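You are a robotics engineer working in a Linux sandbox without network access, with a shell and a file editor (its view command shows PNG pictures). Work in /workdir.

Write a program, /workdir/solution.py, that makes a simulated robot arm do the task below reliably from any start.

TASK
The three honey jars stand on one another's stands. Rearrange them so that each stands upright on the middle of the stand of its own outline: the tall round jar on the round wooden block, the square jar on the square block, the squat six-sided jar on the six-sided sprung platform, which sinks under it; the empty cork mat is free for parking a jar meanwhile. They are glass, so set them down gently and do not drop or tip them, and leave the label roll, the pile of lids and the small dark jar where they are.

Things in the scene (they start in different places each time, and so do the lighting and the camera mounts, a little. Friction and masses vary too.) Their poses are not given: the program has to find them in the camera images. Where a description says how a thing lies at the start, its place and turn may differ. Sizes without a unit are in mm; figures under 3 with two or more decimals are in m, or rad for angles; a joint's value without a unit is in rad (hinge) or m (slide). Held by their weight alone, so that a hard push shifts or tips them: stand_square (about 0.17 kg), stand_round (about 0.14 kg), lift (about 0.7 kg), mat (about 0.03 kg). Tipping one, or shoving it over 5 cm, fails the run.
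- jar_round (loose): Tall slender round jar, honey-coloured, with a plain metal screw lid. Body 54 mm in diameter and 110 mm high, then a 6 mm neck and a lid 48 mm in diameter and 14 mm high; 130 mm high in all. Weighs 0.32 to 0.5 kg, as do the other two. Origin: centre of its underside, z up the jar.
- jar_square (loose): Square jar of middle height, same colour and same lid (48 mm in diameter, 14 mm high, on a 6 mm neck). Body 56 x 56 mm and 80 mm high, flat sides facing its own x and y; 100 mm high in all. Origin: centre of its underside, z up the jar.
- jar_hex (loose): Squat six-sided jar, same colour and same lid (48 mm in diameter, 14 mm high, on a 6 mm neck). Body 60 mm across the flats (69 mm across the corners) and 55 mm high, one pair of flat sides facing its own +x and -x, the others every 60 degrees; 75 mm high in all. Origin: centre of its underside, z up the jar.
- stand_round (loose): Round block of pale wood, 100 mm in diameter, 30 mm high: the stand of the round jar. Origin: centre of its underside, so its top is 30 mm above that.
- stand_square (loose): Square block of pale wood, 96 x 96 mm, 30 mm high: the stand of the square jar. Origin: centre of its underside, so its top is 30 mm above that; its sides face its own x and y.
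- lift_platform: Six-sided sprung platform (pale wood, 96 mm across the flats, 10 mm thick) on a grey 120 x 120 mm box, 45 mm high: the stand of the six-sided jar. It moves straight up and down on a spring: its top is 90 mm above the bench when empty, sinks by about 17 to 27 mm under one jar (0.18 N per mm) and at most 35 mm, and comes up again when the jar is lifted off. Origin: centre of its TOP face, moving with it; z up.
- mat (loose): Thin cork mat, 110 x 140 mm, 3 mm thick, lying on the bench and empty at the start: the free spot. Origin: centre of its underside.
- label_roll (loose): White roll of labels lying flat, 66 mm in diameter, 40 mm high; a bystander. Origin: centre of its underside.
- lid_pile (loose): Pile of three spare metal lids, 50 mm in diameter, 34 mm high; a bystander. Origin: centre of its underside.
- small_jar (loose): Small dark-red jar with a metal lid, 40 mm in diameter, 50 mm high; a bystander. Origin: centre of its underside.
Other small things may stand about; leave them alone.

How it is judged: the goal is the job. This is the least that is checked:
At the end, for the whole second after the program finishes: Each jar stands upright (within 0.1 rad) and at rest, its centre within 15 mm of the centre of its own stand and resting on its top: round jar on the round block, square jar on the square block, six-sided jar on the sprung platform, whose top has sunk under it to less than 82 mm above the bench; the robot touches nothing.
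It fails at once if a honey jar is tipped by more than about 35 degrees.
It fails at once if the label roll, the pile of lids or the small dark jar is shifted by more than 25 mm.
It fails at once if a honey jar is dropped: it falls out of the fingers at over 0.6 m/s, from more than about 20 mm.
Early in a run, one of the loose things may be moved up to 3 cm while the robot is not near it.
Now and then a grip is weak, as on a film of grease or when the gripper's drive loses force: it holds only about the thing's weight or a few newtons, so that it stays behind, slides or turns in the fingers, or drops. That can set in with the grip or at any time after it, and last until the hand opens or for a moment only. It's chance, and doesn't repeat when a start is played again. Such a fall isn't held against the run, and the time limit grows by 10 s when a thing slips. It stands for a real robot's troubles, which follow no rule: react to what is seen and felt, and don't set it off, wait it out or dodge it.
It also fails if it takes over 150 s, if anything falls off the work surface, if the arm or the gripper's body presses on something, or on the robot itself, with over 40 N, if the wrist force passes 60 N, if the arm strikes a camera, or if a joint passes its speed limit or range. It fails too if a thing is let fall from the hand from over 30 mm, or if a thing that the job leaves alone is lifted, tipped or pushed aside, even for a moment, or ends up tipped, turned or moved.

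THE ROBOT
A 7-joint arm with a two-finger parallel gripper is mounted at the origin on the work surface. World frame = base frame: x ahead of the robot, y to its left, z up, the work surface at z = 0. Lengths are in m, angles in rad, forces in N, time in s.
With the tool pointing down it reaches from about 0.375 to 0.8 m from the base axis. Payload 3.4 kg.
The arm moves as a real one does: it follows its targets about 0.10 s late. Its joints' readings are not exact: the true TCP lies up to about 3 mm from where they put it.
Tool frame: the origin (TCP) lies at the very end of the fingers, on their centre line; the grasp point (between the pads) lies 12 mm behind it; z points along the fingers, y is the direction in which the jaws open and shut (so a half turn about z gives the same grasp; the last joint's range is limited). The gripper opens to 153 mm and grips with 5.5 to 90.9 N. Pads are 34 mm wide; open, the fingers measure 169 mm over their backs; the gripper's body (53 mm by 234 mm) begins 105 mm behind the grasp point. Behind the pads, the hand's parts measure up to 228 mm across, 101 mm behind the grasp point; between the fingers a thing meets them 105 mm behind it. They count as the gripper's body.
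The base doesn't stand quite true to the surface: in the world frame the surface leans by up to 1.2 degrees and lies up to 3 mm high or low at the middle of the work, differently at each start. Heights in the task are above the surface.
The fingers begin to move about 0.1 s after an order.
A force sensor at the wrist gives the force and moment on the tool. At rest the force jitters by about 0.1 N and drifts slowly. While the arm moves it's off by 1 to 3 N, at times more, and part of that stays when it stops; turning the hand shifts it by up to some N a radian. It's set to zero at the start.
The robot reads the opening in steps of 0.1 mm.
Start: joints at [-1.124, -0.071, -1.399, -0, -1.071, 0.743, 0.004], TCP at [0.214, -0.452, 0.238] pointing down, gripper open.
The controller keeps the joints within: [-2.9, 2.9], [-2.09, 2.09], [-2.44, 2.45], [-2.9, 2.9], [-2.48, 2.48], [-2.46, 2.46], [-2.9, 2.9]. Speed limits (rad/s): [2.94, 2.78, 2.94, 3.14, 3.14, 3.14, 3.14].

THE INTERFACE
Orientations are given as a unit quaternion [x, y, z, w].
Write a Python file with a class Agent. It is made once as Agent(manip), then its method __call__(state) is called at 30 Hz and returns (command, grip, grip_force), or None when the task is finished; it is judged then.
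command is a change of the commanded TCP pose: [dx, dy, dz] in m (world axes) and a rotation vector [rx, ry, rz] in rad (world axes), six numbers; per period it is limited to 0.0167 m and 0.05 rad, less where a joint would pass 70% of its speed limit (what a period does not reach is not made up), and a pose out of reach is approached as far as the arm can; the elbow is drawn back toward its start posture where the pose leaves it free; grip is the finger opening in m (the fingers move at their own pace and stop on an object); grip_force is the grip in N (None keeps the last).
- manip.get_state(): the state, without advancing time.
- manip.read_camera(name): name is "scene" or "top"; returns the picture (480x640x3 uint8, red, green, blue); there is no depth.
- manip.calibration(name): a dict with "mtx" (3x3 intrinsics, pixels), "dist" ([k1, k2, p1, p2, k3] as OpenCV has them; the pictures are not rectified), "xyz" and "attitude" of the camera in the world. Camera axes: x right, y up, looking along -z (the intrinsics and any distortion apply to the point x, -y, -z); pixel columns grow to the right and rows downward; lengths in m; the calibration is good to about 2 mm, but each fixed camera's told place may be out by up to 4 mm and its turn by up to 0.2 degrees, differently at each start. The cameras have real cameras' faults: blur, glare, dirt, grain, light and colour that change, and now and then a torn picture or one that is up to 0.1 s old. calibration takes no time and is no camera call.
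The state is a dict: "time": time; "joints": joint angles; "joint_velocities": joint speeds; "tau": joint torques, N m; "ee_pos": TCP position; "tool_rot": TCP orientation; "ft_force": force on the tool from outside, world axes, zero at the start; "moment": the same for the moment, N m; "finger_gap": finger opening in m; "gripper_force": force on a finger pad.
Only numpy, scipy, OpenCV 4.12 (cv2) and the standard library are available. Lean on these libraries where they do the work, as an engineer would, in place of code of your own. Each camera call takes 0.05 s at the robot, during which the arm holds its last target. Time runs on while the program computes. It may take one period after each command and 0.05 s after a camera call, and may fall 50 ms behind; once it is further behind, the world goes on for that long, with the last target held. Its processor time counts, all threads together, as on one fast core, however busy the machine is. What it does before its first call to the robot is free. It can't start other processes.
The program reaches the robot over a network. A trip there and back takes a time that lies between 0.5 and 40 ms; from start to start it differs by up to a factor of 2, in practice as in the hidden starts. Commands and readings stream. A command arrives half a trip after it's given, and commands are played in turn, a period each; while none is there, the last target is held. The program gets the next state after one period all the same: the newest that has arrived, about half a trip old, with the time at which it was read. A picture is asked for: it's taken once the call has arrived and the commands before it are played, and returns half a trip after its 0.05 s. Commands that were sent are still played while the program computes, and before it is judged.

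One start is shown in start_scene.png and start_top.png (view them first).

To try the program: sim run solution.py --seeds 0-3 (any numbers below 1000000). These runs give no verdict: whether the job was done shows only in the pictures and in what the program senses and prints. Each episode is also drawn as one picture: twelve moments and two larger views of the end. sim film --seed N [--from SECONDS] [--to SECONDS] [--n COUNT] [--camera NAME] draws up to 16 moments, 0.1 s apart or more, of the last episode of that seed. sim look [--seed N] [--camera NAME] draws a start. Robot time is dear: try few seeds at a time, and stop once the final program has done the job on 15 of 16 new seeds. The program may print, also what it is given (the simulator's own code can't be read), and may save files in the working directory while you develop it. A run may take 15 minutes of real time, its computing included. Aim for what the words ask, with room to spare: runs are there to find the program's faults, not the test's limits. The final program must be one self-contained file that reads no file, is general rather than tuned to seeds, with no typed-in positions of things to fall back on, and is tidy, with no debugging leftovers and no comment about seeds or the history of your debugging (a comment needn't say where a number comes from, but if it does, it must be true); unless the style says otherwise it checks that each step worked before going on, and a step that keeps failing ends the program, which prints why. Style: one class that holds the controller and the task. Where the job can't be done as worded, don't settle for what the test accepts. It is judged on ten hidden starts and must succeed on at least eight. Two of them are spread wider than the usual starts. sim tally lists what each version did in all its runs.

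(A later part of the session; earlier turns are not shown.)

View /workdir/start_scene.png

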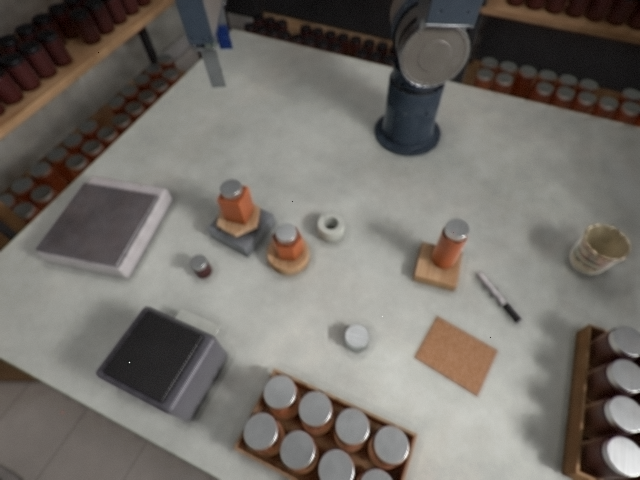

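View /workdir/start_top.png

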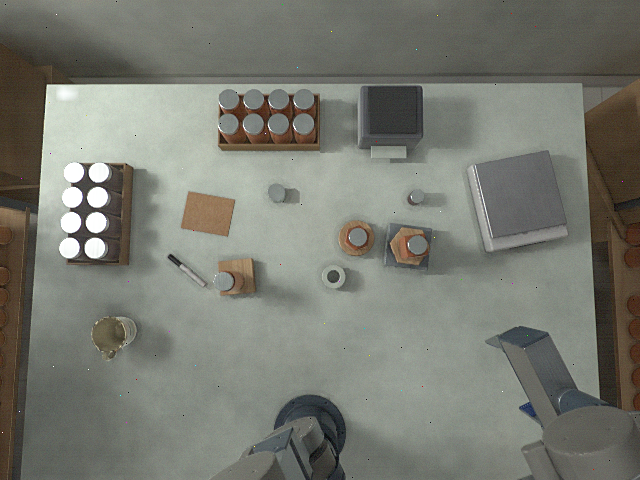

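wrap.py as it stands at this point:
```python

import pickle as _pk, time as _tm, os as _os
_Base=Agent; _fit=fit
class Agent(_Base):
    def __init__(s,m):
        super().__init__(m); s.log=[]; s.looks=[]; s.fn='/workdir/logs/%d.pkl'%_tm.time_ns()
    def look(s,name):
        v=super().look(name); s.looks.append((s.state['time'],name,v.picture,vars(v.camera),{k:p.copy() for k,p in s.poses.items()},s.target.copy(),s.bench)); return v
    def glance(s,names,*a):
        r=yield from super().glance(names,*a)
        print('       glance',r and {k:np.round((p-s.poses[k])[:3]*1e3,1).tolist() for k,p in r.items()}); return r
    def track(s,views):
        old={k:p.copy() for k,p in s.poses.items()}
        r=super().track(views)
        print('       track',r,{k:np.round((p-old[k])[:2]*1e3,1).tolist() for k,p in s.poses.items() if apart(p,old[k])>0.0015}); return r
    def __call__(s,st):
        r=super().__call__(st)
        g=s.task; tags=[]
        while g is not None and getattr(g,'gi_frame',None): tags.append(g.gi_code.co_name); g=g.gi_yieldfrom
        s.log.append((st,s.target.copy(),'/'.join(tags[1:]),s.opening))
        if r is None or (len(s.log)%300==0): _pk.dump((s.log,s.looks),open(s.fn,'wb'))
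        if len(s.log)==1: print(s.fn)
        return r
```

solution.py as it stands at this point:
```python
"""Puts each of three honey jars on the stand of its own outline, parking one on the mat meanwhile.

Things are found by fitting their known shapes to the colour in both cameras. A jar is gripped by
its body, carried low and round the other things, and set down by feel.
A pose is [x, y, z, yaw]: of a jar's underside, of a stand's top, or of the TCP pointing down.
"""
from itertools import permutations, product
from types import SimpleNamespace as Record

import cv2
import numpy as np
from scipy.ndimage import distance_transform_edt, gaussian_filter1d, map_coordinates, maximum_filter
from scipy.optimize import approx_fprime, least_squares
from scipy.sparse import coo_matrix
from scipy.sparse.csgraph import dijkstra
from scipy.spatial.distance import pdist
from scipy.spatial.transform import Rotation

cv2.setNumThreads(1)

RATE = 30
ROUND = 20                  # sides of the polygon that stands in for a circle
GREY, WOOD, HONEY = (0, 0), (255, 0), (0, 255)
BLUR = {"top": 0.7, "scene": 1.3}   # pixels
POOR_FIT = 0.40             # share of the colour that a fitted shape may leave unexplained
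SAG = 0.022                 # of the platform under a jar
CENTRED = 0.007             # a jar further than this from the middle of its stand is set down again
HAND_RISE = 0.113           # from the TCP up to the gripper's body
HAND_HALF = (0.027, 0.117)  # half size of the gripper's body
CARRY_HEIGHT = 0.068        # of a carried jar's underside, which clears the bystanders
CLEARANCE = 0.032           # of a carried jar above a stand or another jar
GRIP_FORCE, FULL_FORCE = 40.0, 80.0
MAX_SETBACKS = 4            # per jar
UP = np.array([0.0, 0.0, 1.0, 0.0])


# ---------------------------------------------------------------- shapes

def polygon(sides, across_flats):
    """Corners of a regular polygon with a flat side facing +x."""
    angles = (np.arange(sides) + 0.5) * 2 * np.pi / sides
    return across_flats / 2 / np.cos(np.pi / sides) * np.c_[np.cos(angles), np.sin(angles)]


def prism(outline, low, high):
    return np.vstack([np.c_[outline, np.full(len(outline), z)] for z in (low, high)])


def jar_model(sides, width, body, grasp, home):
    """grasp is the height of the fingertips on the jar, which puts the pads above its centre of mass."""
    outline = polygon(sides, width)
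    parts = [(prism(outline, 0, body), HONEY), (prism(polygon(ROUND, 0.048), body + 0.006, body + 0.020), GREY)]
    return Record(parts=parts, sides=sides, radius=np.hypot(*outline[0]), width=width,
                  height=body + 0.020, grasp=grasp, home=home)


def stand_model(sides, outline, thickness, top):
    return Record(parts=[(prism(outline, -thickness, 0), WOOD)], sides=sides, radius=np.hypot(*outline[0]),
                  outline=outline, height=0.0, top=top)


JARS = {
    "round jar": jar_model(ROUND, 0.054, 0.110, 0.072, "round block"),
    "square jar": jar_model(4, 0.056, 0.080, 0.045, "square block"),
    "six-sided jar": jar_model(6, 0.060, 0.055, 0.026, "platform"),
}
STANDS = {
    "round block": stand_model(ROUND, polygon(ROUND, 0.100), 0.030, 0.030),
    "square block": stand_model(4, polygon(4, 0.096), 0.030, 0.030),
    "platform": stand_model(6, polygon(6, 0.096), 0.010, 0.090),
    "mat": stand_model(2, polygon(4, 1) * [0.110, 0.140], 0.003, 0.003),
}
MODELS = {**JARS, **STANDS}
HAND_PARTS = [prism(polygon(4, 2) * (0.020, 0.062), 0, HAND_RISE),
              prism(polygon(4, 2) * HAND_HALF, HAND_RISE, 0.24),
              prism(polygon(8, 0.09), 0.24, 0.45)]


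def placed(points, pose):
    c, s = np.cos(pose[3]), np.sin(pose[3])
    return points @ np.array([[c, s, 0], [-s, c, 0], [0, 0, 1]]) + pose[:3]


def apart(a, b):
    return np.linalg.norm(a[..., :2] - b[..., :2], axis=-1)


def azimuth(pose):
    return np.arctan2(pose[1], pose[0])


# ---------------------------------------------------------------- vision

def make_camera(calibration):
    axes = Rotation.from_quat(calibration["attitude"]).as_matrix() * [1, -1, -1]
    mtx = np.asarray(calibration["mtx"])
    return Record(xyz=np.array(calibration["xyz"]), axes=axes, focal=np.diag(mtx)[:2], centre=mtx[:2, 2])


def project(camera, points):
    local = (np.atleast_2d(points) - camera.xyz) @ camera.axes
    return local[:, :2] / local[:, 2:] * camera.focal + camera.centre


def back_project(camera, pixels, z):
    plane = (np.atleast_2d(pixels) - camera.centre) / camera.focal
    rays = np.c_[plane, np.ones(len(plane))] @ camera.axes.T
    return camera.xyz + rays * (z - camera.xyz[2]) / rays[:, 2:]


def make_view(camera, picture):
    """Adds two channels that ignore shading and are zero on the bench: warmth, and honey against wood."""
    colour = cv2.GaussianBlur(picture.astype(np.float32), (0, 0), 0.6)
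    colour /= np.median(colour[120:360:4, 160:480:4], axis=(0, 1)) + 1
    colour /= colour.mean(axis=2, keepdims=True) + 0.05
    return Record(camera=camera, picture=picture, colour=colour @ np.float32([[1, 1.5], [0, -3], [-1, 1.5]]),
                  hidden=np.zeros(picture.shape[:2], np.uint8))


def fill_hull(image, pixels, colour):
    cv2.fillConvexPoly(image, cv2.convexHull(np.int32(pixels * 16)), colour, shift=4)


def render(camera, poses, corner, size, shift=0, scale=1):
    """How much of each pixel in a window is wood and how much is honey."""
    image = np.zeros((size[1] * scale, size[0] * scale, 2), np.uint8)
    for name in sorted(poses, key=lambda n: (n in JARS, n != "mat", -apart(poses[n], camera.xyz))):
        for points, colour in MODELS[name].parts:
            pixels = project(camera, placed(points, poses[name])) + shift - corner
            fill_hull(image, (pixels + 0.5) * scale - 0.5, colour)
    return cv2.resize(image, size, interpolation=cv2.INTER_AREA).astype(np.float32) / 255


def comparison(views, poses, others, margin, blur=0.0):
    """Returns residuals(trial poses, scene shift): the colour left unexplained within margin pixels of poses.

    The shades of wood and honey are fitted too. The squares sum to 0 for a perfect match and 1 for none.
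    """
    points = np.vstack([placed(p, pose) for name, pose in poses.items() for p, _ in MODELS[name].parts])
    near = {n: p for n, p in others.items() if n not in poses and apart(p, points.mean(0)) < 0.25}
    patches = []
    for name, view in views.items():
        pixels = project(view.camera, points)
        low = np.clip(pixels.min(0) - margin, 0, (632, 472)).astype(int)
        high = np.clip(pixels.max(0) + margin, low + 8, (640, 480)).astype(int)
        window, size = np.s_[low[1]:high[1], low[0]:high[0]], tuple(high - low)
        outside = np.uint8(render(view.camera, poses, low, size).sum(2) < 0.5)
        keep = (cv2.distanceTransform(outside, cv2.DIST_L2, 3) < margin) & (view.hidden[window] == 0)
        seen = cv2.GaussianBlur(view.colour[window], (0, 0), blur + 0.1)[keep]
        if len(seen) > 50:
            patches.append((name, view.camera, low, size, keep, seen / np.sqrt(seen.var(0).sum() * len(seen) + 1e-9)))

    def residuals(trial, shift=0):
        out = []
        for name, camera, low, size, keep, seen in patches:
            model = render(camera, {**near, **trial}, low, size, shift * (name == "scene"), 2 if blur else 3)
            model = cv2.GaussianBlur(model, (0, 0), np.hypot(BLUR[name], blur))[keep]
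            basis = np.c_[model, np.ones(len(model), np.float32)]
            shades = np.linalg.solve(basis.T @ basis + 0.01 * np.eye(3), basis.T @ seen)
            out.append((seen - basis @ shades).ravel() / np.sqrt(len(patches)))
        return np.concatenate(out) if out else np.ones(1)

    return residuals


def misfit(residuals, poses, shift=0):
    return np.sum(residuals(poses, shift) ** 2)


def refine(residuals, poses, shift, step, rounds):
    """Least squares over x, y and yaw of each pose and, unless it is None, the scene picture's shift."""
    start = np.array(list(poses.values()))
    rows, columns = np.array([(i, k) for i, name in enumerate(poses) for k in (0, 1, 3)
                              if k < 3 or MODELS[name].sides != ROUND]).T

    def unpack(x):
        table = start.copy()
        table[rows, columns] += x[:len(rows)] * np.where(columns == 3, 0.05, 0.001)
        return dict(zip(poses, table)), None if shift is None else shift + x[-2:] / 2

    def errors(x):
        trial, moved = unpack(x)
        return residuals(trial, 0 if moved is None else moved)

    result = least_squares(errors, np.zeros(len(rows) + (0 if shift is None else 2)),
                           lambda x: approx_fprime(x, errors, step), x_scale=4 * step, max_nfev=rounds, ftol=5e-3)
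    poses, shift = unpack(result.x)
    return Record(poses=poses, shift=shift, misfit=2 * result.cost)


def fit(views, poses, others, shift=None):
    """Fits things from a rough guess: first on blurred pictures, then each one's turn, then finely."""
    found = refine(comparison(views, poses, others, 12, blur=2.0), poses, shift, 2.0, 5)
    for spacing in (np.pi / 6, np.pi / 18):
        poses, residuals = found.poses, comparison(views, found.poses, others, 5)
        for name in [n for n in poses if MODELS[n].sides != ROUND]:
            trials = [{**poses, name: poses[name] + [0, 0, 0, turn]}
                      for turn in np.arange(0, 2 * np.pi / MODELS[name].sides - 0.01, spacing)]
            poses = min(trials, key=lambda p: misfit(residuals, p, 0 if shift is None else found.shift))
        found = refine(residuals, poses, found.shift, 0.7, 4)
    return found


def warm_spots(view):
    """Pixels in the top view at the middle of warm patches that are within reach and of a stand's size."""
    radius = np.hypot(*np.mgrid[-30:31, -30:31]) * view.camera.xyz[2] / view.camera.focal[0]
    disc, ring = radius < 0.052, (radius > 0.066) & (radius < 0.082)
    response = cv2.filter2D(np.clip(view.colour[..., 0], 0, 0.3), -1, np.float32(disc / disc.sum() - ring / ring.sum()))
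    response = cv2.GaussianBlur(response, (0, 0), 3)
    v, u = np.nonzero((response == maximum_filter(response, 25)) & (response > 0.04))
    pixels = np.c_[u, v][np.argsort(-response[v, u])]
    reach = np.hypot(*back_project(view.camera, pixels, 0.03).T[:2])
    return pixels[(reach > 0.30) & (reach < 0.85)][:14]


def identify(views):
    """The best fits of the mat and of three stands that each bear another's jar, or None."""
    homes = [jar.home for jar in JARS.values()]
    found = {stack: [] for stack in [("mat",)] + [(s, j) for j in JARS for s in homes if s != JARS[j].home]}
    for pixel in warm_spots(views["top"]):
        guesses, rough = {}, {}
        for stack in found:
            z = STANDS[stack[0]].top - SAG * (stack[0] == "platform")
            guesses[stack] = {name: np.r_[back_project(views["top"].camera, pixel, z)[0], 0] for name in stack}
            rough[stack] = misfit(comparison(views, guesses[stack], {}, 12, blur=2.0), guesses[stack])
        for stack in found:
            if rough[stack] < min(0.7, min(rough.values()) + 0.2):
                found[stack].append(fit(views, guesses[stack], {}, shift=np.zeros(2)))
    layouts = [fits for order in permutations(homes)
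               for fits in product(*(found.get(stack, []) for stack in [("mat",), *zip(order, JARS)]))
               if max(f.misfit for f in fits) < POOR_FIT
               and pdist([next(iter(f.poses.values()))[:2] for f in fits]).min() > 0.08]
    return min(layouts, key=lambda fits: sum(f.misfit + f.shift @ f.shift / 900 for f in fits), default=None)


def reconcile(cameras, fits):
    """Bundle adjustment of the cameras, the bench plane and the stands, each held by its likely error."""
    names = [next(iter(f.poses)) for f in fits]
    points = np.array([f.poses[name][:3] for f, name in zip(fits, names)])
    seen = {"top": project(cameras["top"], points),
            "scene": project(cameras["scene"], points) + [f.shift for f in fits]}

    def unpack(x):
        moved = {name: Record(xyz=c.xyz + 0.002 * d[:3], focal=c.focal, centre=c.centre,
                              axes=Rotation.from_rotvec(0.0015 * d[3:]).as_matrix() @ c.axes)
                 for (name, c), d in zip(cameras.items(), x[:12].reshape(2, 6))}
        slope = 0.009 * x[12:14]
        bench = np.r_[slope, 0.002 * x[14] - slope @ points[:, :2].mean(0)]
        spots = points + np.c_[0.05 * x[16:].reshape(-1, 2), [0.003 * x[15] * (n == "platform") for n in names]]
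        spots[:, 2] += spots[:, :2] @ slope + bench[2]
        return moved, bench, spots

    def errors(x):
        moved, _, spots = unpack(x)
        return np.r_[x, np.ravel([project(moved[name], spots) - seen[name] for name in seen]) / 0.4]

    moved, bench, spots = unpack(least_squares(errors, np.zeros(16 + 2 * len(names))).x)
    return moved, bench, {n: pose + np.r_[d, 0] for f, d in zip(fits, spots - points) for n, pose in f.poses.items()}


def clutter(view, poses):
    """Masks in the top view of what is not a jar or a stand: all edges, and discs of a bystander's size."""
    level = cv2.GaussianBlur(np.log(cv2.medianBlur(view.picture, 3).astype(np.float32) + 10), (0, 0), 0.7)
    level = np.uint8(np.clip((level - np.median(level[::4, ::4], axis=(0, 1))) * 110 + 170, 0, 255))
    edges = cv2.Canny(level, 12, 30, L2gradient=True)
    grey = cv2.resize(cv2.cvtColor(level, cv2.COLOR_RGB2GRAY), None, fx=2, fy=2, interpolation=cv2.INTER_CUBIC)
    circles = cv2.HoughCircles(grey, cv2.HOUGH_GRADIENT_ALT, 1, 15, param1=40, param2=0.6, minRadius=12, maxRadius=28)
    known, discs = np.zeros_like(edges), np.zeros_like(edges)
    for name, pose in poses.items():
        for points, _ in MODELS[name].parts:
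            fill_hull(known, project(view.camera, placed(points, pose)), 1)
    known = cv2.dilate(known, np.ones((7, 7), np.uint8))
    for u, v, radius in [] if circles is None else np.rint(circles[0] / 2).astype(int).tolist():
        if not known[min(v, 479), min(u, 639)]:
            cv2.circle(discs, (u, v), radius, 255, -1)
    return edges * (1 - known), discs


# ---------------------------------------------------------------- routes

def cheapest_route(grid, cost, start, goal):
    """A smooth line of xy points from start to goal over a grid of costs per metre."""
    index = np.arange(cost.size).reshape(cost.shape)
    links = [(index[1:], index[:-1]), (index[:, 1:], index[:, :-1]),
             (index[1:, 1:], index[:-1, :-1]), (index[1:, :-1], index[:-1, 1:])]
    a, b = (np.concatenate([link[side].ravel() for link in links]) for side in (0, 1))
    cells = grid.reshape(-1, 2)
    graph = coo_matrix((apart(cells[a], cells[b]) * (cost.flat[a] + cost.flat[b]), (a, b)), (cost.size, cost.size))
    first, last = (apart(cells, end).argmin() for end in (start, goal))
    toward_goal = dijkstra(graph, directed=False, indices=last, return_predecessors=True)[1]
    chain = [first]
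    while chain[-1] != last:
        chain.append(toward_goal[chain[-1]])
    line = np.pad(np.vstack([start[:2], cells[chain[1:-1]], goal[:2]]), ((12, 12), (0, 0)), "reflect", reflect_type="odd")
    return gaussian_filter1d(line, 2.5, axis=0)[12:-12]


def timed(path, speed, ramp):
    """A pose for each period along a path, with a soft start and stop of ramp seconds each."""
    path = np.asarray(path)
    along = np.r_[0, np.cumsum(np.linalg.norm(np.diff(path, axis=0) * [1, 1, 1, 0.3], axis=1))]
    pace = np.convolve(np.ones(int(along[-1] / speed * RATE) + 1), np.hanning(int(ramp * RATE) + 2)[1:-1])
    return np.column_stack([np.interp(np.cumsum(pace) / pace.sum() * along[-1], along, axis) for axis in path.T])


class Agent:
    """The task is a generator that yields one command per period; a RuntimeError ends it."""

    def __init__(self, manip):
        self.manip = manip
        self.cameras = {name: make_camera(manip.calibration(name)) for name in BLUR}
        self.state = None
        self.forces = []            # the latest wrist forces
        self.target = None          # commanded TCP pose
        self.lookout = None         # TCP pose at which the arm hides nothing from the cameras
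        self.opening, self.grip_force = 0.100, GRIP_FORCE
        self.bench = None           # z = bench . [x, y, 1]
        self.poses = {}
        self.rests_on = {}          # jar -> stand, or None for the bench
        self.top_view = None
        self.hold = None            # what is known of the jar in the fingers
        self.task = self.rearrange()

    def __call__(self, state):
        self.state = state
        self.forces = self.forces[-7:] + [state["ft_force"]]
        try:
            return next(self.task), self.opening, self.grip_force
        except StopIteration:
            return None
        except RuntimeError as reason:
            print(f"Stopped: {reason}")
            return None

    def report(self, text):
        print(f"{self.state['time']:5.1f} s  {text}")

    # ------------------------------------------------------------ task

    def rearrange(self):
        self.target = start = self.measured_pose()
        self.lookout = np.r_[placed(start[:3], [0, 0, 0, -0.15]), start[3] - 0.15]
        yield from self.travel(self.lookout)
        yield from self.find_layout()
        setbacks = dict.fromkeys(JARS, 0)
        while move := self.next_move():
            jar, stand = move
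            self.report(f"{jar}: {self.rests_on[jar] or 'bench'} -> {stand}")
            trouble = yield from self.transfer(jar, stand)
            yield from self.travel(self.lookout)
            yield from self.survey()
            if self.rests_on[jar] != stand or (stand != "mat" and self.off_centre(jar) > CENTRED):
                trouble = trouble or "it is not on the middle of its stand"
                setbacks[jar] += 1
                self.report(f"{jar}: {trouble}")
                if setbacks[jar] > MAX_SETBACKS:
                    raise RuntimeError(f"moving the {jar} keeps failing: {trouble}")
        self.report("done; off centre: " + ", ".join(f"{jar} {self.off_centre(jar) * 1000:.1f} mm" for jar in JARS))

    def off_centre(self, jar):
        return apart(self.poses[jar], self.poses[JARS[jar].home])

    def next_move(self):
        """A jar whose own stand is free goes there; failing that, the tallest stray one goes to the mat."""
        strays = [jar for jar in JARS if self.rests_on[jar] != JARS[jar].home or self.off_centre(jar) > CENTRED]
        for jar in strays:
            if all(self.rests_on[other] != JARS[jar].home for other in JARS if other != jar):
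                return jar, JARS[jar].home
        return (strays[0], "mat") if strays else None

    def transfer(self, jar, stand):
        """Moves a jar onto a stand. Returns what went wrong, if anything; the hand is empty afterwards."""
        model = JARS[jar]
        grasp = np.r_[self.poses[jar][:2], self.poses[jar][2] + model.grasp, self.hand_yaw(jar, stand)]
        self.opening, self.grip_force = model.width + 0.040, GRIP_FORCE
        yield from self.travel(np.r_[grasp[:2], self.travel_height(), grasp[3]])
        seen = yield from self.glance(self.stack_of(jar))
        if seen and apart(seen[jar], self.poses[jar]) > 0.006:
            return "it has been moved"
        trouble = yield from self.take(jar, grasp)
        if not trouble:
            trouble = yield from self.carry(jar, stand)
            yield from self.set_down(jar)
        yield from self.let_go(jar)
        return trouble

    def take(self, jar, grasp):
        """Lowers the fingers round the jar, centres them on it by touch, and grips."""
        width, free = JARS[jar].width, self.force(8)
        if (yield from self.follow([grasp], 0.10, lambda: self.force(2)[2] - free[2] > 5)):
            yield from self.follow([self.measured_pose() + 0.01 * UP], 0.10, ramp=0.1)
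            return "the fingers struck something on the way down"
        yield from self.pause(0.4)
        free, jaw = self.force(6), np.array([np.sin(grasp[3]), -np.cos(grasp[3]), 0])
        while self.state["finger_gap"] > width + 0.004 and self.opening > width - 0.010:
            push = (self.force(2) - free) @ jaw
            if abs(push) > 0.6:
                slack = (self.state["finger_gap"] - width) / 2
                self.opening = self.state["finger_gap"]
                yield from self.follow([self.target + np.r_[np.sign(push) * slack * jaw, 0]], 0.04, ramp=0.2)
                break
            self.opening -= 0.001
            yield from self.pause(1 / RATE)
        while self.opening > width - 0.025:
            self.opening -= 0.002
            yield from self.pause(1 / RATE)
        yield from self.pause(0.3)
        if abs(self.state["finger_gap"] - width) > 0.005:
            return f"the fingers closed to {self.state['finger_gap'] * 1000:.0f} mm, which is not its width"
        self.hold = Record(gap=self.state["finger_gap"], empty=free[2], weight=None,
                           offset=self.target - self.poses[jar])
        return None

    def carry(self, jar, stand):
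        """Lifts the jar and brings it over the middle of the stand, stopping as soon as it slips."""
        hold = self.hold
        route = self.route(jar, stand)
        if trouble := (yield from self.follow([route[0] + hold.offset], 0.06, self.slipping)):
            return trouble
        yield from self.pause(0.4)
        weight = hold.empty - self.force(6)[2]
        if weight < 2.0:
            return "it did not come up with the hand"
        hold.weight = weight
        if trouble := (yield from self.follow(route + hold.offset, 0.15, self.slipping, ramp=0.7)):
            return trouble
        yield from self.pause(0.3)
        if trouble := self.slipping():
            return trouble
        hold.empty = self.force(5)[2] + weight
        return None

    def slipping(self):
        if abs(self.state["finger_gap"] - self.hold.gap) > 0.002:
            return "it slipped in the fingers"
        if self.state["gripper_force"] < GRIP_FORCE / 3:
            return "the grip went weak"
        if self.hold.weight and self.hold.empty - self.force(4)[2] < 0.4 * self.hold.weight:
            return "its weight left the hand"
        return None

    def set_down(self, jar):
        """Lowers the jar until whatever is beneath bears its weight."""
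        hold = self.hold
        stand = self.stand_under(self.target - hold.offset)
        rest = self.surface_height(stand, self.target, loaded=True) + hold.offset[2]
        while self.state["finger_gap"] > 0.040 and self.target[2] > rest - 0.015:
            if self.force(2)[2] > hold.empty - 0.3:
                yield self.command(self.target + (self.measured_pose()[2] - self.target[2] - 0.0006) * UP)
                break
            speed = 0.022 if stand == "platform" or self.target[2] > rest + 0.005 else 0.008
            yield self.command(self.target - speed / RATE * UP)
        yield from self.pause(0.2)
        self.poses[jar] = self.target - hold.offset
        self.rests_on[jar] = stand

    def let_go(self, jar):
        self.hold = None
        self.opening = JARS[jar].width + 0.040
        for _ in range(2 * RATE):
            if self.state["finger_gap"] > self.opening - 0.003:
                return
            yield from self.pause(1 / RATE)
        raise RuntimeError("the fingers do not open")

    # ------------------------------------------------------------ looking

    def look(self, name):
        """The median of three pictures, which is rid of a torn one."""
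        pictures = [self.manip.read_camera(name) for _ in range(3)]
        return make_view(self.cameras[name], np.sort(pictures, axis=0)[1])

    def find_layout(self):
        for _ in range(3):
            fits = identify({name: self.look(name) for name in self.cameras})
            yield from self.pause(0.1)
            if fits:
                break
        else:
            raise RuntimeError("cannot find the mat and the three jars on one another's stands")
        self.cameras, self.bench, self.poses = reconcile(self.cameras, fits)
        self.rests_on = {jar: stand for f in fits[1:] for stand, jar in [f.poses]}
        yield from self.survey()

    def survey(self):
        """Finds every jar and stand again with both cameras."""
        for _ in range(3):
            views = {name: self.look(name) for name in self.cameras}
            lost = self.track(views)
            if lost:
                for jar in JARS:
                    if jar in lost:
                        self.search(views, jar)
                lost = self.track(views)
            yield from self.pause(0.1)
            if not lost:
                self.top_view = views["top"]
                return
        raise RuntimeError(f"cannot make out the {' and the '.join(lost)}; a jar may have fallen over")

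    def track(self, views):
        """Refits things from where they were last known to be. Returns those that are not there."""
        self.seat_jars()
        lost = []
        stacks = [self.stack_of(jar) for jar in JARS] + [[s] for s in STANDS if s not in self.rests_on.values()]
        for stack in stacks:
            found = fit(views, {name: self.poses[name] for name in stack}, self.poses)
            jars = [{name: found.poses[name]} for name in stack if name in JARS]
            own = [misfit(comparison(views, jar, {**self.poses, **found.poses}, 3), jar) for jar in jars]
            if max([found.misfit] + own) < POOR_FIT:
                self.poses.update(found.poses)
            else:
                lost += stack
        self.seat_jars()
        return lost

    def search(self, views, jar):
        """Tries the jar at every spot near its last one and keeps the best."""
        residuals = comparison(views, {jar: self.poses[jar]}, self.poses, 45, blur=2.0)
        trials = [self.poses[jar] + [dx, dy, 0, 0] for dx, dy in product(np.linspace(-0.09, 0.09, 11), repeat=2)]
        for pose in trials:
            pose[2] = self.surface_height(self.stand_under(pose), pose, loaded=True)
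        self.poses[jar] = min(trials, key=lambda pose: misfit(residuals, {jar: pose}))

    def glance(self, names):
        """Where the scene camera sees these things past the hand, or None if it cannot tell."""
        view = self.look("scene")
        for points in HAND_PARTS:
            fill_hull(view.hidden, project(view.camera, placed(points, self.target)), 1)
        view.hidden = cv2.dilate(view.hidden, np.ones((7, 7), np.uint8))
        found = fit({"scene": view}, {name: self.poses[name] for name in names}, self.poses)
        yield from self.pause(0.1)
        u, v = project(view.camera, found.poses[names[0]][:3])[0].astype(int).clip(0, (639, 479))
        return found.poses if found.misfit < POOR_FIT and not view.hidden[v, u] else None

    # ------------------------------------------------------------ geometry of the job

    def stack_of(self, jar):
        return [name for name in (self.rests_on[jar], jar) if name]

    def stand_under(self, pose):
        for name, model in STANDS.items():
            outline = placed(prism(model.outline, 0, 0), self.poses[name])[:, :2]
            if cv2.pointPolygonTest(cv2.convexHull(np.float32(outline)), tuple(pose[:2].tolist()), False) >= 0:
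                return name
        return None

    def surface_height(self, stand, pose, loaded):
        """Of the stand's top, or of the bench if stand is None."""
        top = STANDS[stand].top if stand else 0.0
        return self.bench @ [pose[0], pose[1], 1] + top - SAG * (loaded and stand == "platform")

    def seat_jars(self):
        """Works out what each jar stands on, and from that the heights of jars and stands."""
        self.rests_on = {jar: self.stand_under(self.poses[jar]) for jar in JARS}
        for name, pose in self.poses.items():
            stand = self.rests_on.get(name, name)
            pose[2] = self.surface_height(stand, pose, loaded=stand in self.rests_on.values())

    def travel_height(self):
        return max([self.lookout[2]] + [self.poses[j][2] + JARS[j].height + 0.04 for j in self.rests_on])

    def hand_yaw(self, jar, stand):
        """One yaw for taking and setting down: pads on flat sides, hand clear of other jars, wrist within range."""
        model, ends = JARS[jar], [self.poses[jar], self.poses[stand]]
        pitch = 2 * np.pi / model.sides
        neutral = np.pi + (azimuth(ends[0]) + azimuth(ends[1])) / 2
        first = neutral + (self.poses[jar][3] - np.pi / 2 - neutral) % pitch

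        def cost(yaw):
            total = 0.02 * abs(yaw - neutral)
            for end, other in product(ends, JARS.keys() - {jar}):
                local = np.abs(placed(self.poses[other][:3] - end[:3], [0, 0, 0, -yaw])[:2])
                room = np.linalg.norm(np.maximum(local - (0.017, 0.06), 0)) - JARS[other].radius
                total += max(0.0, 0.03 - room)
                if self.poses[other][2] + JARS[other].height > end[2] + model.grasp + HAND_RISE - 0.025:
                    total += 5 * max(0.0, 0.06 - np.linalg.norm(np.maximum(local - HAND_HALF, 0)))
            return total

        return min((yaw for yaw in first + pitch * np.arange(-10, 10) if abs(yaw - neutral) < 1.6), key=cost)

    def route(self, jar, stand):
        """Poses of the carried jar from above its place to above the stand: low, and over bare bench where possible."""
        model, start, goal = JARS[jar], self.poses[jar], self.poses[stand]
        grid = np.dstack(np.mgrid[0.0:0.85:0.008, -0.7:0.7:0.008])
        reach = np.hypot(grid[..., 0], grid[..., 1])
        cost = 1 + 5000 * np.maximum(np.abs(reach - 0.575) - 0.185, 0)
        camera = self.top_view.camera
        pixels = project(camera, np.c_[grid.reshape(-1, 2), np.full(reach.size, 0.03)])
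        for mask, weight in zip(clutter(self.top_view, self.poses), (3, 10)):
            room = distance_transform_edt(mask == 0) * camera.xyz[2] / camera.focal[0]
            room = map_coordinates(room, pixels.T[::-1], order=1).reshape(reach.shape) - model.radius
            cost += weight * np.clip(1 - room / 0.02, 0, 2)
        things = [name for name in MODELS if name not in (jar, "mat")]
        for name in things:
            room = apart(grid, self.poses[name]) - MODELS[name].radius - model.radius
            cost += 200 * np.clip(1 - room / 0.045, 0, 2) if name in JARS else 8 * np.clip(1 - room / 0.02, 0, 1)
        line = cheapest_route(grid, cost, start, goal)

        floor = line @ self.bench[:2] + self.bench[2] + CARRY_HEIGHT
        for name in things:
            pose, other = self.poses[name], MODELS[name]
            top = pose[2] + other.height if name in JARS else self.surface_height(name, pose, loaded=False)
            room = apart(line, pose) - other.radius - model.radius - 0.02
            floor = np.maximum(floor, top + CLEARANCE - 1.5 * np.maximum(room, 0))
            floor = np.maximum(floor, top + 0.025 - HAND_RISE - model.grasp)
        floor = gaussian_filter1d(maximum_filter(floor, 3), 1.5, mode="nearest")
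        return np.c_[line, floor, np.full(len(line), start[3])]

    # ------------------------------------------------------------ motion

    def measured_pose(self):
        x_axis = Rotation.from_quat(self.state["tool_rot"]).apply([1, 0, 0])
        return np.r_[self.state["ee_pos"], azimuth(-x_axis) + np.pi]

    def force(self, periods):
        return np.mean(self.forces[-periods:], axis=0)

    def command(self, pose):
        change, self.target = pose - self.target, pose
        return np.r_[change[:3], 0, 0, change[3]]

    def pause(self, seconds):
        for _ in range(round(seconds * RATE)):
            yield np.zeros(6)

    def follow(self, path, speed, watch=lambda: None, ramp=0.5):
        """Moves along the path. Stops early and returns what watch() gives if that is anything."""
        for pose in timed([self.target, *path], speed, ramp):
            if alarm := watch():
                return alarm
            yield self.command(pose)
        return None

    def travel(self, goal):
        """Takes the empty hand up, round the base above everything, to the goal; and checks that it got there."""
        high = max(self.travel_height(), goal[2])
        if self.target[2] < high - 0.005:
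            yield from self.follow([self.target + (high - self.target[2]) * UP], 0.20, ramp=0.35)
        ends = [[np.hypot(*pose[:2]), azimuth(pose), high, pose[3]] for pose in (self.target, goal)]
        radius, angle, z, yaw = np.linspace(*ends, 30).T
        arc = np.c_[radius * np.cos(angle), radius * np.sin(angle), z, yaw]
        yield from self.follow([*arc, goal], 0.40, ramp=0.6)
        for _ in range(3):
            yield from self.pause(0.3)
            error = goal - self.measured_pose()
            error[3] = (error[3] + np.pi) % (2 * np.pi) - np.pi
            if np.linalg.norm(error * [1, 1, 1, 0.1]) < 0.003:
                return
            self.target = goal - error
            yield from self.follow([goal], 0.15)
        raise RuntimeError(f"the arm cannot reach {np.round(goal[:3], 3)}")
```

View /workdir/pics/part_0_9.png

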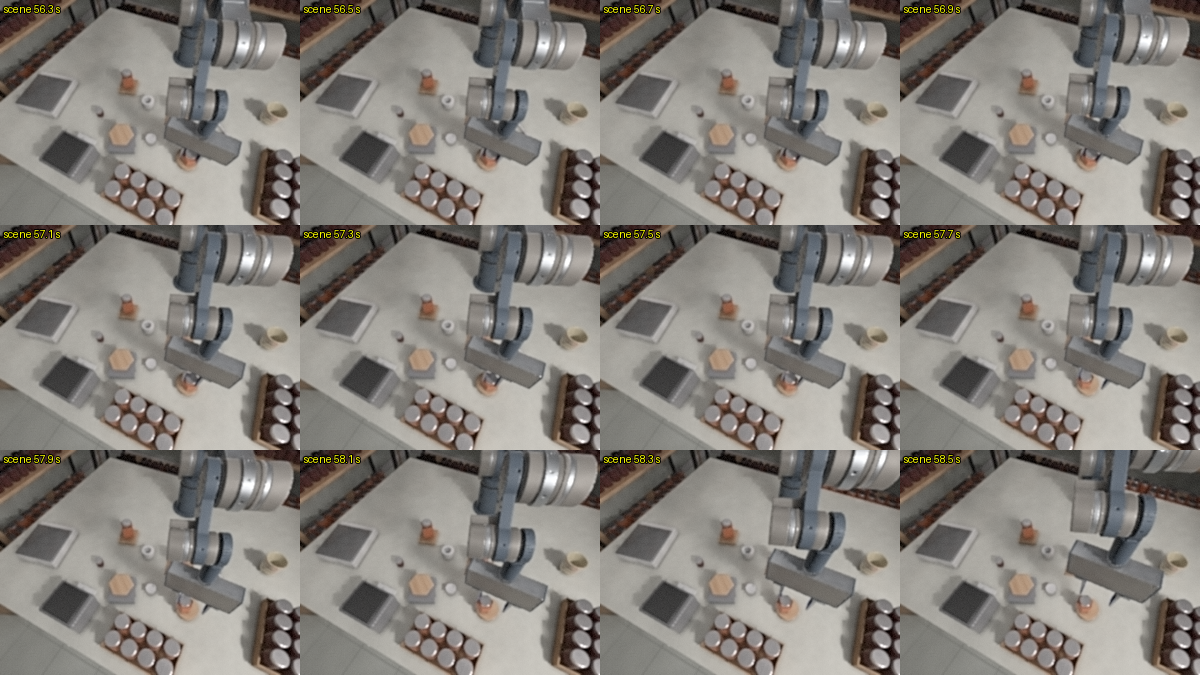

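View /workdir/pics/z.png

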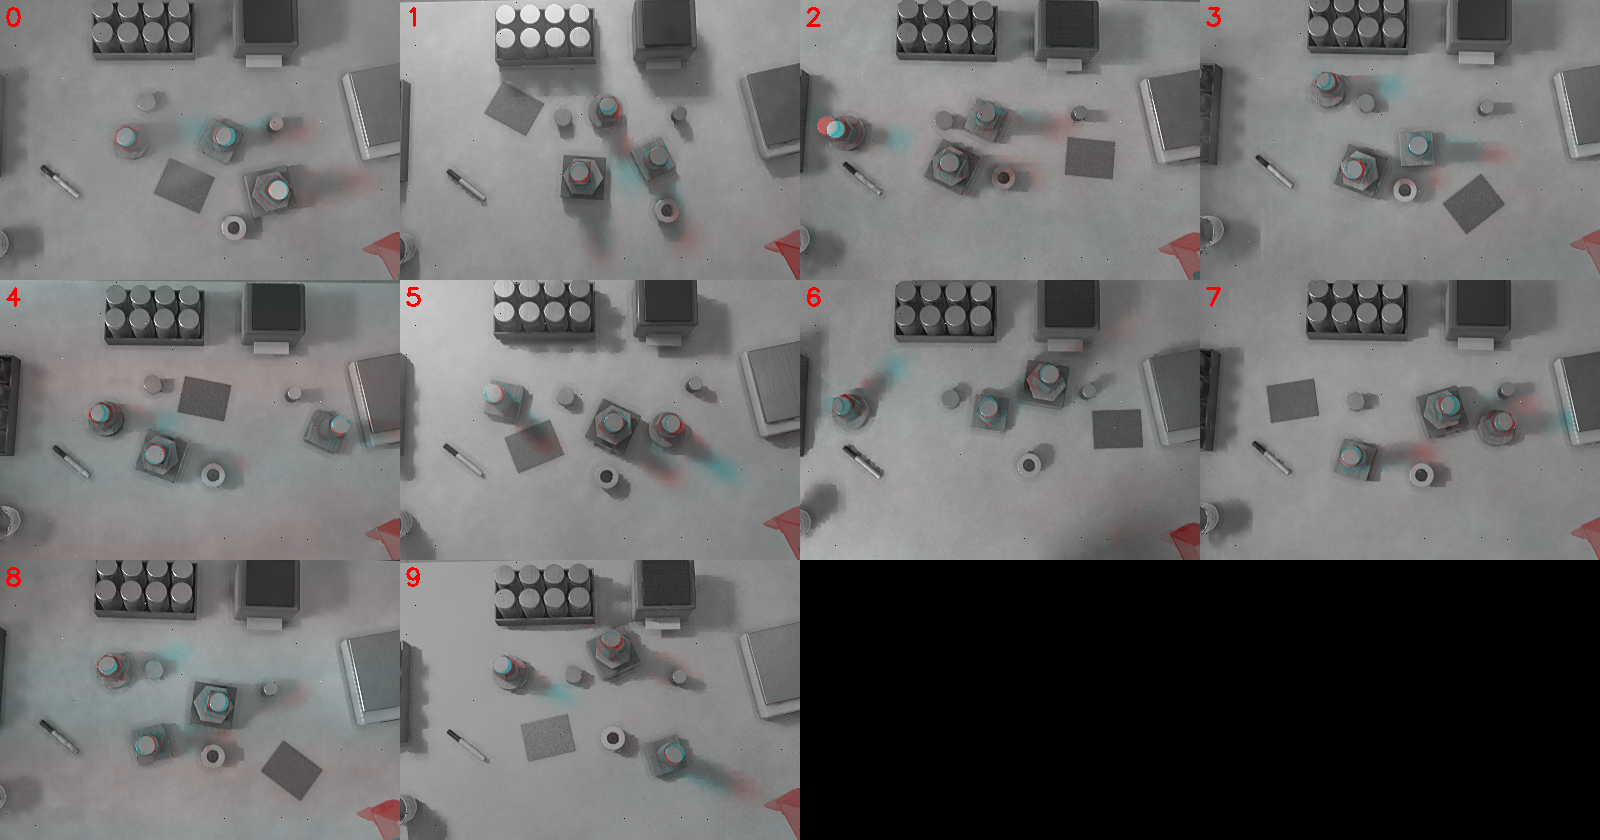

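```bash
cd /workdir; cat > t4.py <<'E'
from solution import *
import pickle,sys
rng=np.random.default_rng(0)
for s in range(10):
    _,K=pickle.load(open(f'logs/s{s}.pkl','rb'))
    out=[]
    for a,b in list(zip(K,K[1:]))[1:]:
        if a[1]=='top':
            V={k[1]:make_view(Record(**k[3]),k[2]) for k in(a,b)}
            A=Agent.__new__(Agent); A.poses=a[4]; A.bench=a[6]; A.track(V); P=A.poses
            for j in JARS:
                jar={j:P[j]}
                row=[misfit(comparison({n:V[n]},jar,P,3,bl),jar) for bl in(0,1.0) for n in V]
                bad={j:P[j]+[0.012,0.012,0,0]}
                row+=[misfit(comparison({n:V[n]},bad,P,3,1.0),bad) for n in V]
                bad={j:P[j]+[-0.04,0.0,0,0]}
                row+=[misfit(comparison({n:V[n]},bad,P,3,1.0),bad) for n in V]
                out.append(row)
    out=np.array(out); print(s,out[:,:4].max(0).round(2),out[:,2:4].mean(1).max().round(2),'neg',out[:,4:].min(0).round(2),out[:,4:6].mean(1).min().round(2),out[:,6:].mean(1).min().round(2))
E
OMP_NUM_THREADS=1 python3 t4.py
```

```text
0 [0.46 0.21 0.53 0.18] 0.33 neg [0.33 0.42 0.85 0.16] 0.48 0.56
1 [0.28 0.17 0.22 0.15] 0.18 neg [0.54 0.46 0.77 0.48] 0.6 0.65
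2 [0.34 0.27 0.21 0.24] 0.22 neg [0.46 0.38 0.72 0.37] 0.51 0.64
3 [0.26 0.25 0.18 0.23] 0.19 neg [0.44 0.37 0.72 0.33] 0.54 0.61
4 [0.19 0.24 0.15 0.22] 0.18 neg [0.35 0.47 0.75 0.22] 0.52 0.57
5 [0.29 0.25 0.23 0.24] 0.23 neg [0.49 0.38 0.75 0.52] 0.55 0.68
6 [0.25 0.27 0.15 0.24] 0.19 neg [0.4  0.46 0.75 0.54] 0.55 0.66
7 [0.32 0.25 0.21 0.24] 0.17 neg [0.51 0.49 0.78 0.59] 0.54 0.73
8 [0.26 0.21 0.18 0.19] 0.17 neg [0.39 0.37 0.8  0.14] 0.52 0.55
9 [0.34 0.55 0.25 0.53] 0.36 neg [0.42 0.36 0.72 0.3 ] 0.54 0.6
```

```bash
cd /workdir; python3 - <<'E'
s=open('solution.py').read()
def rep(a,b):
    global s
    assert s.count(a)==1,(s.count(a),a)
    s=s.replace(a,b)
def block(start,end,new):
    global s
    i=s.index(start); j=s.index(end,i)
    s=s[:i]+new+s[j:]
rep('''POOR_FIT = 0.40             # share of the colour that a fitted shape may leave unexplained
''','''GOOD_FIT, POOR_FIT = 0.40, 0.55     # share of the colour that a fitted shape leaves unexplained
''')
rep('''CENTRED = 0.007             # a jar further than this from the middle of its stand is set down again
''','''BOX_RADIUS = 0.085          # of the box under the platform, to its corners
CENTRED = 0.008             # a jar further than this from the middle of its stand is set down again
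''')
rep('''GRIP_FORCE, FULL_FORCE = 40.0, 80.0
''','''GRIP_FORCE, FULL_FORCE = 40.0, 80.0
SENSOR_ARM = 0.30           # roughly, from the wrist sensor to the pads
''')
rep('''        self.forces = []            # the latest wrist forces
''','''        self.wrenches = []          # the latest wrist forces and moments
''')
rep('''self.forces = self.forces[-7:] + [state["ft_force"]]''','''self.wrenches = self.wrenches[-7:] + [np.r_[state["ft_force"], state["moment"]]]''')
rep('''    def force(self, periods):
        return np.mean(self.forces[-periods:], axis=0)''','''    def wrench(self, periods):
        return np.mean(self.wrenches[-periods:], axis=0)''')
rep('''        self.top_view = None
''','''        self.clutter = None         # distances in the top view from edges and from bystanders
''')
rep('''self.top_view = views["top"]''','''self.clutter = clutter(views["top"], self.poses)''')
rep('''"""Masks in the top view of what is not a jar or a stand: all edges, and discs of a bystander's size."""''',
    '''"""Two maps of the top view: metres to the nearest unexplained edge, and to a disc of a bystander's size."""''')
rep('''    return edges * (1 - known), discs
''','''    metres = view.camera.xyz[2] / view.camera.focal[0]
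    return [distance_transform_edt(mask == 0) * metres for mask in (edges * (1 - known), discs)]
''')
block('        seen = yield from self.glance(','    # ------------------------------------------------------------ looking','''        if (yield from self.has_moved(jar)):
            return "it has been moved"
        route, hazard = self.route(jar, stand)
        trouble = (yield from self.straddle(jar, grasp)) or (yield from self.grip(jar))
        if not trouble:
            trouble = (yield from self.lift(jar)) or (yield from self.carry(route, hazard))
            yield from self.set_down(jar)
        yield from self.let_go(jar)
        return trouble

    def straddle(self, jar, grasp):
        """Lowers the open fingers round the jar, slowly while their tips pass its lid and shoulder."""
        top, free = self.poses[jar][2] + JARS[jar].height, self.wrench(8)
        for z, speed in ((top + 0.012, 0.15), (grasp[2], 0.05)):
            goal = np.r_[grasp[:2], z, grasp[3]]
            if (yield from self.follow([goal], speed, lambda: self.wrench(2)[2] - free[2] > 4, ramp=0.3)):
                yield from self.follow([self.measured_pose() + 0.005 * UP], 0.4, ramp=0.04)
                yield from self.pause(0.3)
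                return "the fingers struck something on the way down"
        yield from self.pause(0.4)
        return None

    def grip(self, jar):
        """Closes until one finger touches, moves the hand over to the jar's middle, then grips."""
        width, free = JARS[jar].width, self.wrench(6)
        jaw = np.array([np.sin(self.target[3]), -np.cos(self.target[3]), 0, 0])
        while self.state["finger_gap"] > width + 0.003 and self.opening > width - 0.010:
            moment = (self.wrench(1) - free)[3:]
            push = (moment[0] * jaw[1] - moment[1] * jaw[0]) / SENSOR_ARM
            if abs(push) > 0.25:
                self.opening = self.state["finger_gap"]
                yield from self.follow([self.target + np.sign(push) * (self.opening - width) / 2 * jaw], 0.04, ramp=0.2)
                break
            self.opening -= 0.001
            yield from self.pause(1 / RATE)
        while self.opening > width - 0.025:
            self.opening -= 0.002
            yield from self.pause(1 / RATE)
        yield from self.pause(0.2)
        gap = self.state["finger_gap"]
        if not -0.004 < gap - width < 0.011:
            return f"the fingers closed to {gap * 1000:.0f} mm, which is not its width"
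        self.hold = Record(gap=gap, empty=free[:3], weight=None, offset=self.target - self.poses[jar])
        return self.slipping()

    def lift(self, jar):
        """Raises the jar just clear of its stand and weighs it."""
        rise = 0.035 if self.rests_on[jar] == "platform" else 0.006
        if trouble := (yield from self.follow([self.target + rise * UP], 0.04, self.slipping, ramp=0.3)):
            return trouble
        yield from self.pause(0.45)
        if self.load(6) < 2.2:
            return "it did not come up with the hand"
        self.hold.weight = self.load(6)
        return self.slipping()

    def carry(self, route, hazard):
        """Takes the jar along the route. If it slips, stops and makes for the nearest place to stand it on."""
        hold = self.hold
        path = route + hold.offset
        trouble = ((yield from self.follow(path[:1], 0.08, self.slipping, ramp=0.3))
                   or (yield from self.follow(path, 0.11, self.slipping, ramp=0.6)))
        if not trouble:
            yield from self.pause(0.3)
            trouble = self.slipping()
        if not trouble:
            hold.empty[2] = self.wrench(5)[2] + hold.weight
            return None
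        self.grip_force = FULL_FORCE
        yield from self.follow([np.r_[self.state["ee_pos"][:2], self.target[2:]]], 0.4, ramp=0.04)
        yield from self.pause(0.3)
        here = apart(path, self.target).argmin()
        there = (apart(path, self.target) + 0.03 * hazard).argmin()
        if there != here and not self.losing():
            sunk = 0.035 if hold.gap - self.state["finger_gap"] > 0.003 else 0.0
            stretch = path[np.linspace(here, there, abs(there - here) + 1).round().astype(int)]
            yield from self.follow(stretch + sunk * UP, 0.08, self.losing, ramp=0.3)
            yield from self.pause(0.2)
        return trouble

    def load(self, periods):
        """The weight that hangs from the hand."""
        return self.hold.empty[2] - self.wrench(periods)[2]

    def slipping(self):
        if self.state["gripper_force"] < 0.7 * GRIP_FORCE:
            return "the grip went weak"
        if abs(self.state["finger_gap"] - self.hold.gap) > 0.002:
            return "it slipped in the fingers"
        return self.losing()

    def losing(self):
        if self.hold.weight and self.load(4) < 0.4 * self.hold.weight:
            return "its weight left the hand"
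        if apart(self.wrench(3), self.hold.empty) > 8:
            return "it struck something"
        return None

    def set_down(self, jar):
        """Lowers the jar, unless it is out of the hand already, until what is beneath bears its weight."""
        hold = self.hold
        stand = self.stand_under(self.target - hold.offset)
        rest = self.surface_height(stand, self.target, loaded=True) + hold.offset[2]
        lowest = self.surface_height(None, self.target, loaded=True) + hold.offset[2] - 0.012
        creep_from = rest - 0.006 if stand == "platform" else rest + 0.008
        if self.load(4) > 1.0:
            while self.load(2) > 0.3 and self.state["finger_gap"] > 0.040 and self.target[2] > lowest:
                yield self.command(self.target - (0.024 if self.target[2] > creep_from else 0.009) / RATE * UP)
            # The arm lags, so the target is too low by now; fingers that slid onto the lid must not lean on the shoulder.
            ease = 0.001 if hold.gap - self.state["finger_gap"] > 0.003 else -0.0004
            yield self.command(np.r_[self.target[:2], self.state["ee_pos"][2] + ease, self.target[3]])
            yield from self.pause(0.25)
        self.poses[jar] = self.target - hold.offset

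    def let_go(self, jar):
        self.hold = None
        self.opening = max(self.opening, JARS[jar].width + 0.026)
        for _ in range(2 * RATE):
            if self.state["finger_gap"] > self.opening - 0.002:
                return
            yield from self.pause(1 / RATE)
        raise RuntimeError("the fingers do not open")

''')
rep('''            lost = self.track(views)
            if lost:
                for jar in JARS:
                    if jar in lost:
                        self.search(views, jar)
                lost = self.track(views)
''','''            if lost := self.track(views, GOOD_FIT):
                for jar in JARS.keys() & lost:
                    self.search(views, jar)
                lost = self.track(views, POOR_FIT)
''')
rep("def track(self, views):","def track(self, views, limit):")
rep("{**self.poses, **found.poses}, 3), jar)","{**self.poses, **found.poses}, 3, blur=1.0), jar)")
rep("+ own) < POOR_FIT:","+ own) < limit:")
block('    def glance(','    # ------------------------------------------------------------ geometry','''    def has_moved(self, jar):
        """Whether the scene camera, looking past the hand, sees the jar away from where it was."""
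        view = self.look("scene")
        for points in HAND_PARTS:
            fill_hull(view.hidden, project(view.camera, placed(points, self.target)), 1)
        view.hidden = cv2.dilate(view.hidden, np.ones((7, 7), np.uint8))
        u, v = project(view.camera, self.poses[jar][:3])[0].astype(int).clip(0, (639, 479))
        if view.hidden[v, u]:
            return False
        found = fit({"scene": view}, {name: self.poses[name] for name in self.stack_of(jar)}, self.poses)
        yield from self.pause(0.1)
        return apart(found.poses[jar], self.poses[jar]) > 0.008

''')
block('    def hand_yaw(','        line = cheapest_route','''    def hazard(self, points, radius, jar):
        """How bad it would be for a disc of this radius to come down on the bench at each of these xy points."""
        flat = points.reshape(-1, 2)
        pixels = project(self.cameras["top"], np.c_[flat, np.full(len(flat), 0.03)])
        total = np.zeros(len(flat))
        for distances, weight in zip(self.clutter, (3, 10)):
            room = map_coordinates(distances, pixels.T[::-1], order=1, mode="nearest") - radius
            total += weight * np.clip(1 - room / 0.02, 0, 2)
        for name in MODELS.keys() - {jar, "mat"}:
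            room = apart(flat, self.poses[name]) - radius - (BOX_RADIUS if name == "platform" else MODELS[name].radius)
            total += 200 * np.clip(1 - room / 0.045, 0, 2) if name in JARS else 12 * np.clip(1 - room / 0.015, 0, 1)
        return total.reshape(points.shape[:-1])

    def hand_yaw(self, jar, stand):
        """One yaw for taking and setting down: pads on flat sides, hand clear of other things, wrist within range."""
        model, ends = JARS[jar], [self.poses[jar], self.poses[stand]]
        pitch = 2 * np.pi / model.sides
        neutral = np.pi + (azimuth(ends[0]) + azimuth(ends[1])) / 2
        first = neutral + (self.poses[jar][3] - np.pi / 2 - neutral) % pitch
        fingers = np.array(list(product((-0.012, 0.012), np.array([-1, 1]) * (model.width / 2 + 0.024), [0])))

        def cost(yaw):
            total = 0.02 * abs(yaw - neutral)
            if self.rests_on[jar] is None:
                total += 0.02 * self.hazard(placed(fingers, np.r_[ends[0][:3], yaw])[:, :2], 0.005, jar).sum()
            for end, other in product(ends, JARS.keys() - {jar}):
                local = placed(self.poses[other][:3] - end[:3], [0, 0, 0, -yaw])
                total += 2 * max(0.0, JARS[other].radius + 0.03 - apart(fingers, local).min())
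                if self.poses[other][2] + JARS[other].height > end[2] + model.grasp + HAND_RISE - 0.025:
                    total += 5 * max(0.0, 0.06 - np.linalg.norm(np.maximum(np.abs(local[:2]) - HAND_HALF, 0)))
            return total

        return min((yaw for yaw in first + pitch * np.arange(-10, 10) if abs(yaw - neutral) < 1.6), key=cost)

    def route(self, jar, stand):
        """Poses of the jar from above its place to above the stand, low and over bare bench, and the hazard at each."""
        model, start, goal = JARS[jar], self.poses[jar], self.poses[stand]
        grid = np.dstack(np.mgrid[0.0:0.85:0.008, -0.7:0.7:0.008])
        beyond_reach = np.maximum(np.abs(np.linalg.norm(grid, axis=2) - 0.575) - 0.185, 0)
        cost = 1 + self.hazard(grid, model.radius, jar) + 5000 * beyond_reach
''')
rep('''        for name in things:
            pose, other''','''        for name in MODELS.keys() - {jar, "mat"}:
            pose, other''')
rep('''        return np.c_[line, floor, np.full(len(line), start[3])]''','''        hazard = self.hazard(line, model.radius, jar)
        hazard[[0, -1]] = 0
        return np.c_[line, floor, np.full(len(line), start[3])], hazard''')
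open('solution.py','w').write(s)
w=open('wrap.py').read()
i=w.index('    def glance'); j=w.index('    def track')
w=w[:i]+w[j:]
w=w.replace('track(s,views)','track(s,views,lim)').replace('track(views)','track(views,lim)')
w=w.replace("        print('       track',r,{k:np.round((p-old[k])[:2]*1e3,1).tolist() for k,p in s.poses.items() if apart(p,old[k])>0.0015}); return r",
"        d={k:np.round((p-old[k])[:2]*1e3,1).tolist() for k,p in s.poses.items() if apart(p,old[k])>0.004}\n        if r or d: print('       track',r,d)\n        return r")
open('wrap.py','w').write(w)
E
cat > t5.py <<'E'
from solution import *
import pickle,sys,time
rng=np.random.default_rng(0)
def drain(g):
    try:
        while True: next(g)
    except StopIteration as e: return e.value
gf=[]
for s in range(10):
    L,K=pickle.load(open(f'logs/s{s}.pkl','rb'))
    gf.append(round(min(r[0]['gripper_force'] for r in L if 'carry' in r[2] or 'set_down' in r[2])))
    res=[];gl=[];far=[]
    for i in range(2,len(K)):
        k=K[i]; A=Agent.__new__(Agent); A.bench=k[6]; A.poses={n:p.copy() for n,p in k[4].items()}
        def off(r): a=rng.uniform(0,6.3); return np.r_[r*np.cos(a),r*np.sin(a),0,0]
        if k[1]=='top':
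            V={q[1]:make_view(Record(**q[3]),q[2]) for q in K[i:i+2]}; A.cameras={n:v.camera for n,v in V.items()}; A.look=lambda n:V[n]
            drain(A.survey()); P={n:p.copy() for n,p in A.poses.items()}; on=dict(A.rests_on)
            for mode in range(4):
                A.poses={n:p.copy() for n,p in P.items()}; j=rng.choice(list(JARS)); st=rng.choice(list(STANDS))
                names=[[j],[j,on[j]],[st],[j]][mode]; d=off(0.03 if mode<3 else 0.07)
                for n in names: A.poses[n]+=d
                try: drain(A.survey()); e=max(apart(A.poses[n],P[n]) for n in P)*1e3
                except RuntimeError: e=999
                res.append(e)
                if e>3: print('  bad',s,i,mode,names,round(e))
        elif K[i-1][1]=='scene':
            V=make_view(Record(**k[3]),k[2]); A.target=k[5]; A.seat_jars(); A.look=lambda n:make_view(Record(**k[3]),k[2])
            j=min(JARS,key=lambda j:apart(A.poses[j],k[5])); P=A.poses; r=[]
            for mode,d in [(0,0),(0,.015),(0,.03),(1,.015),(1,.03)]:
                A.poses={n:p.copy() for n,p in P.items()}; o=off(d)
                for n in ([j],A.stack_of(j))[mode]: A.poses[n]+=o
                r.append(str(int(drain(A.has_moved(j)))))
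            gl.append(''.join(r))
    print(s,'max err',np.round(max(res),1),gl)
print(gf)
E
OMP_NUM_THREADS=1 python3 t5.py
```

```text
  bad 0 5 0 [np.str_('square jar')] 9
  bad 0 8 3 [np.str_('six-sided jar')] 999
0 max err 999 ['01111', '01111', '01111', '01111']
  bad 1 11 3 [np.str_('square jar')] 999
  bad 1 14 3 [np.str_('square jar')] 131
1 max err 999 ['01111', '01111', '01111', '01111']
  bad 2 5 3 [np.str_('square jar')] 999
  bad 2 8 3 [np.str_('round jar')] 92
  bad 2 11 3 [np.str_('round jar')] 116
2 max err 999 ['01111', '01111', '01111', '01111']
  bad 3 2 3 [np.str_('six-sided jar')] 999
  bad 3 8 0 [np.str_('six-sided jar')] 5
  bad 3 8 3 [np.str_('six-sided jar')] 999
3 max err 999 ['01111', '01111', '01111', '01111']
  bad 4 8 3 [np.str_('round jar')] 100
  bad 4 11 3 [np.str_('round jar')] 104
  bad 4 17 3 [np.str_('round jar')] 87
4 max err 104.3 ['01111', '01111', '01111', '01111', '01111']
  bad 5 2 1 [np.str_('six-sided jar'), 'round block'] 4
  bad 5 2 3 [np.str_('six-sided jar')] 999
  bad 5 5 3 [np.str_('round jar')] 155
5 max err 999 ['01111', '01111', '01111', '01111']
  bad 6 2 1 [np.str_('round jar'), 'square block'] 8
  bad 6 11 3 [np.str_('square jar')] 999
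6 max err 999 ['01111', '01111', '01111', '01111']
  bad 7 2 3 [np.str_('square jar')] 56
  bad 7 11 3 [np.str_('square jar')] 999
  bad 7 14 3 [np.str_('square jar')] 999
7 max err 999 ['01111', '01111', '01111', '01111']
  bad 8 14 3 [np.str_('square jar')] 84
8 max err 83.9 ['01111', '01111', '01111', '01111']
  bad 9 6 3 [np.str_('six-sided jar')] 999
  bad 9 9 2 [np.str_('platform')] 15
  bad 9 15 3 [np.str_('square jar')] 999
9 max err 999 ['01111', '01110', '01111', '01111', '01111']
[38, 39, 37, 31, 9, 39, 40, 39, 39, 15]
```

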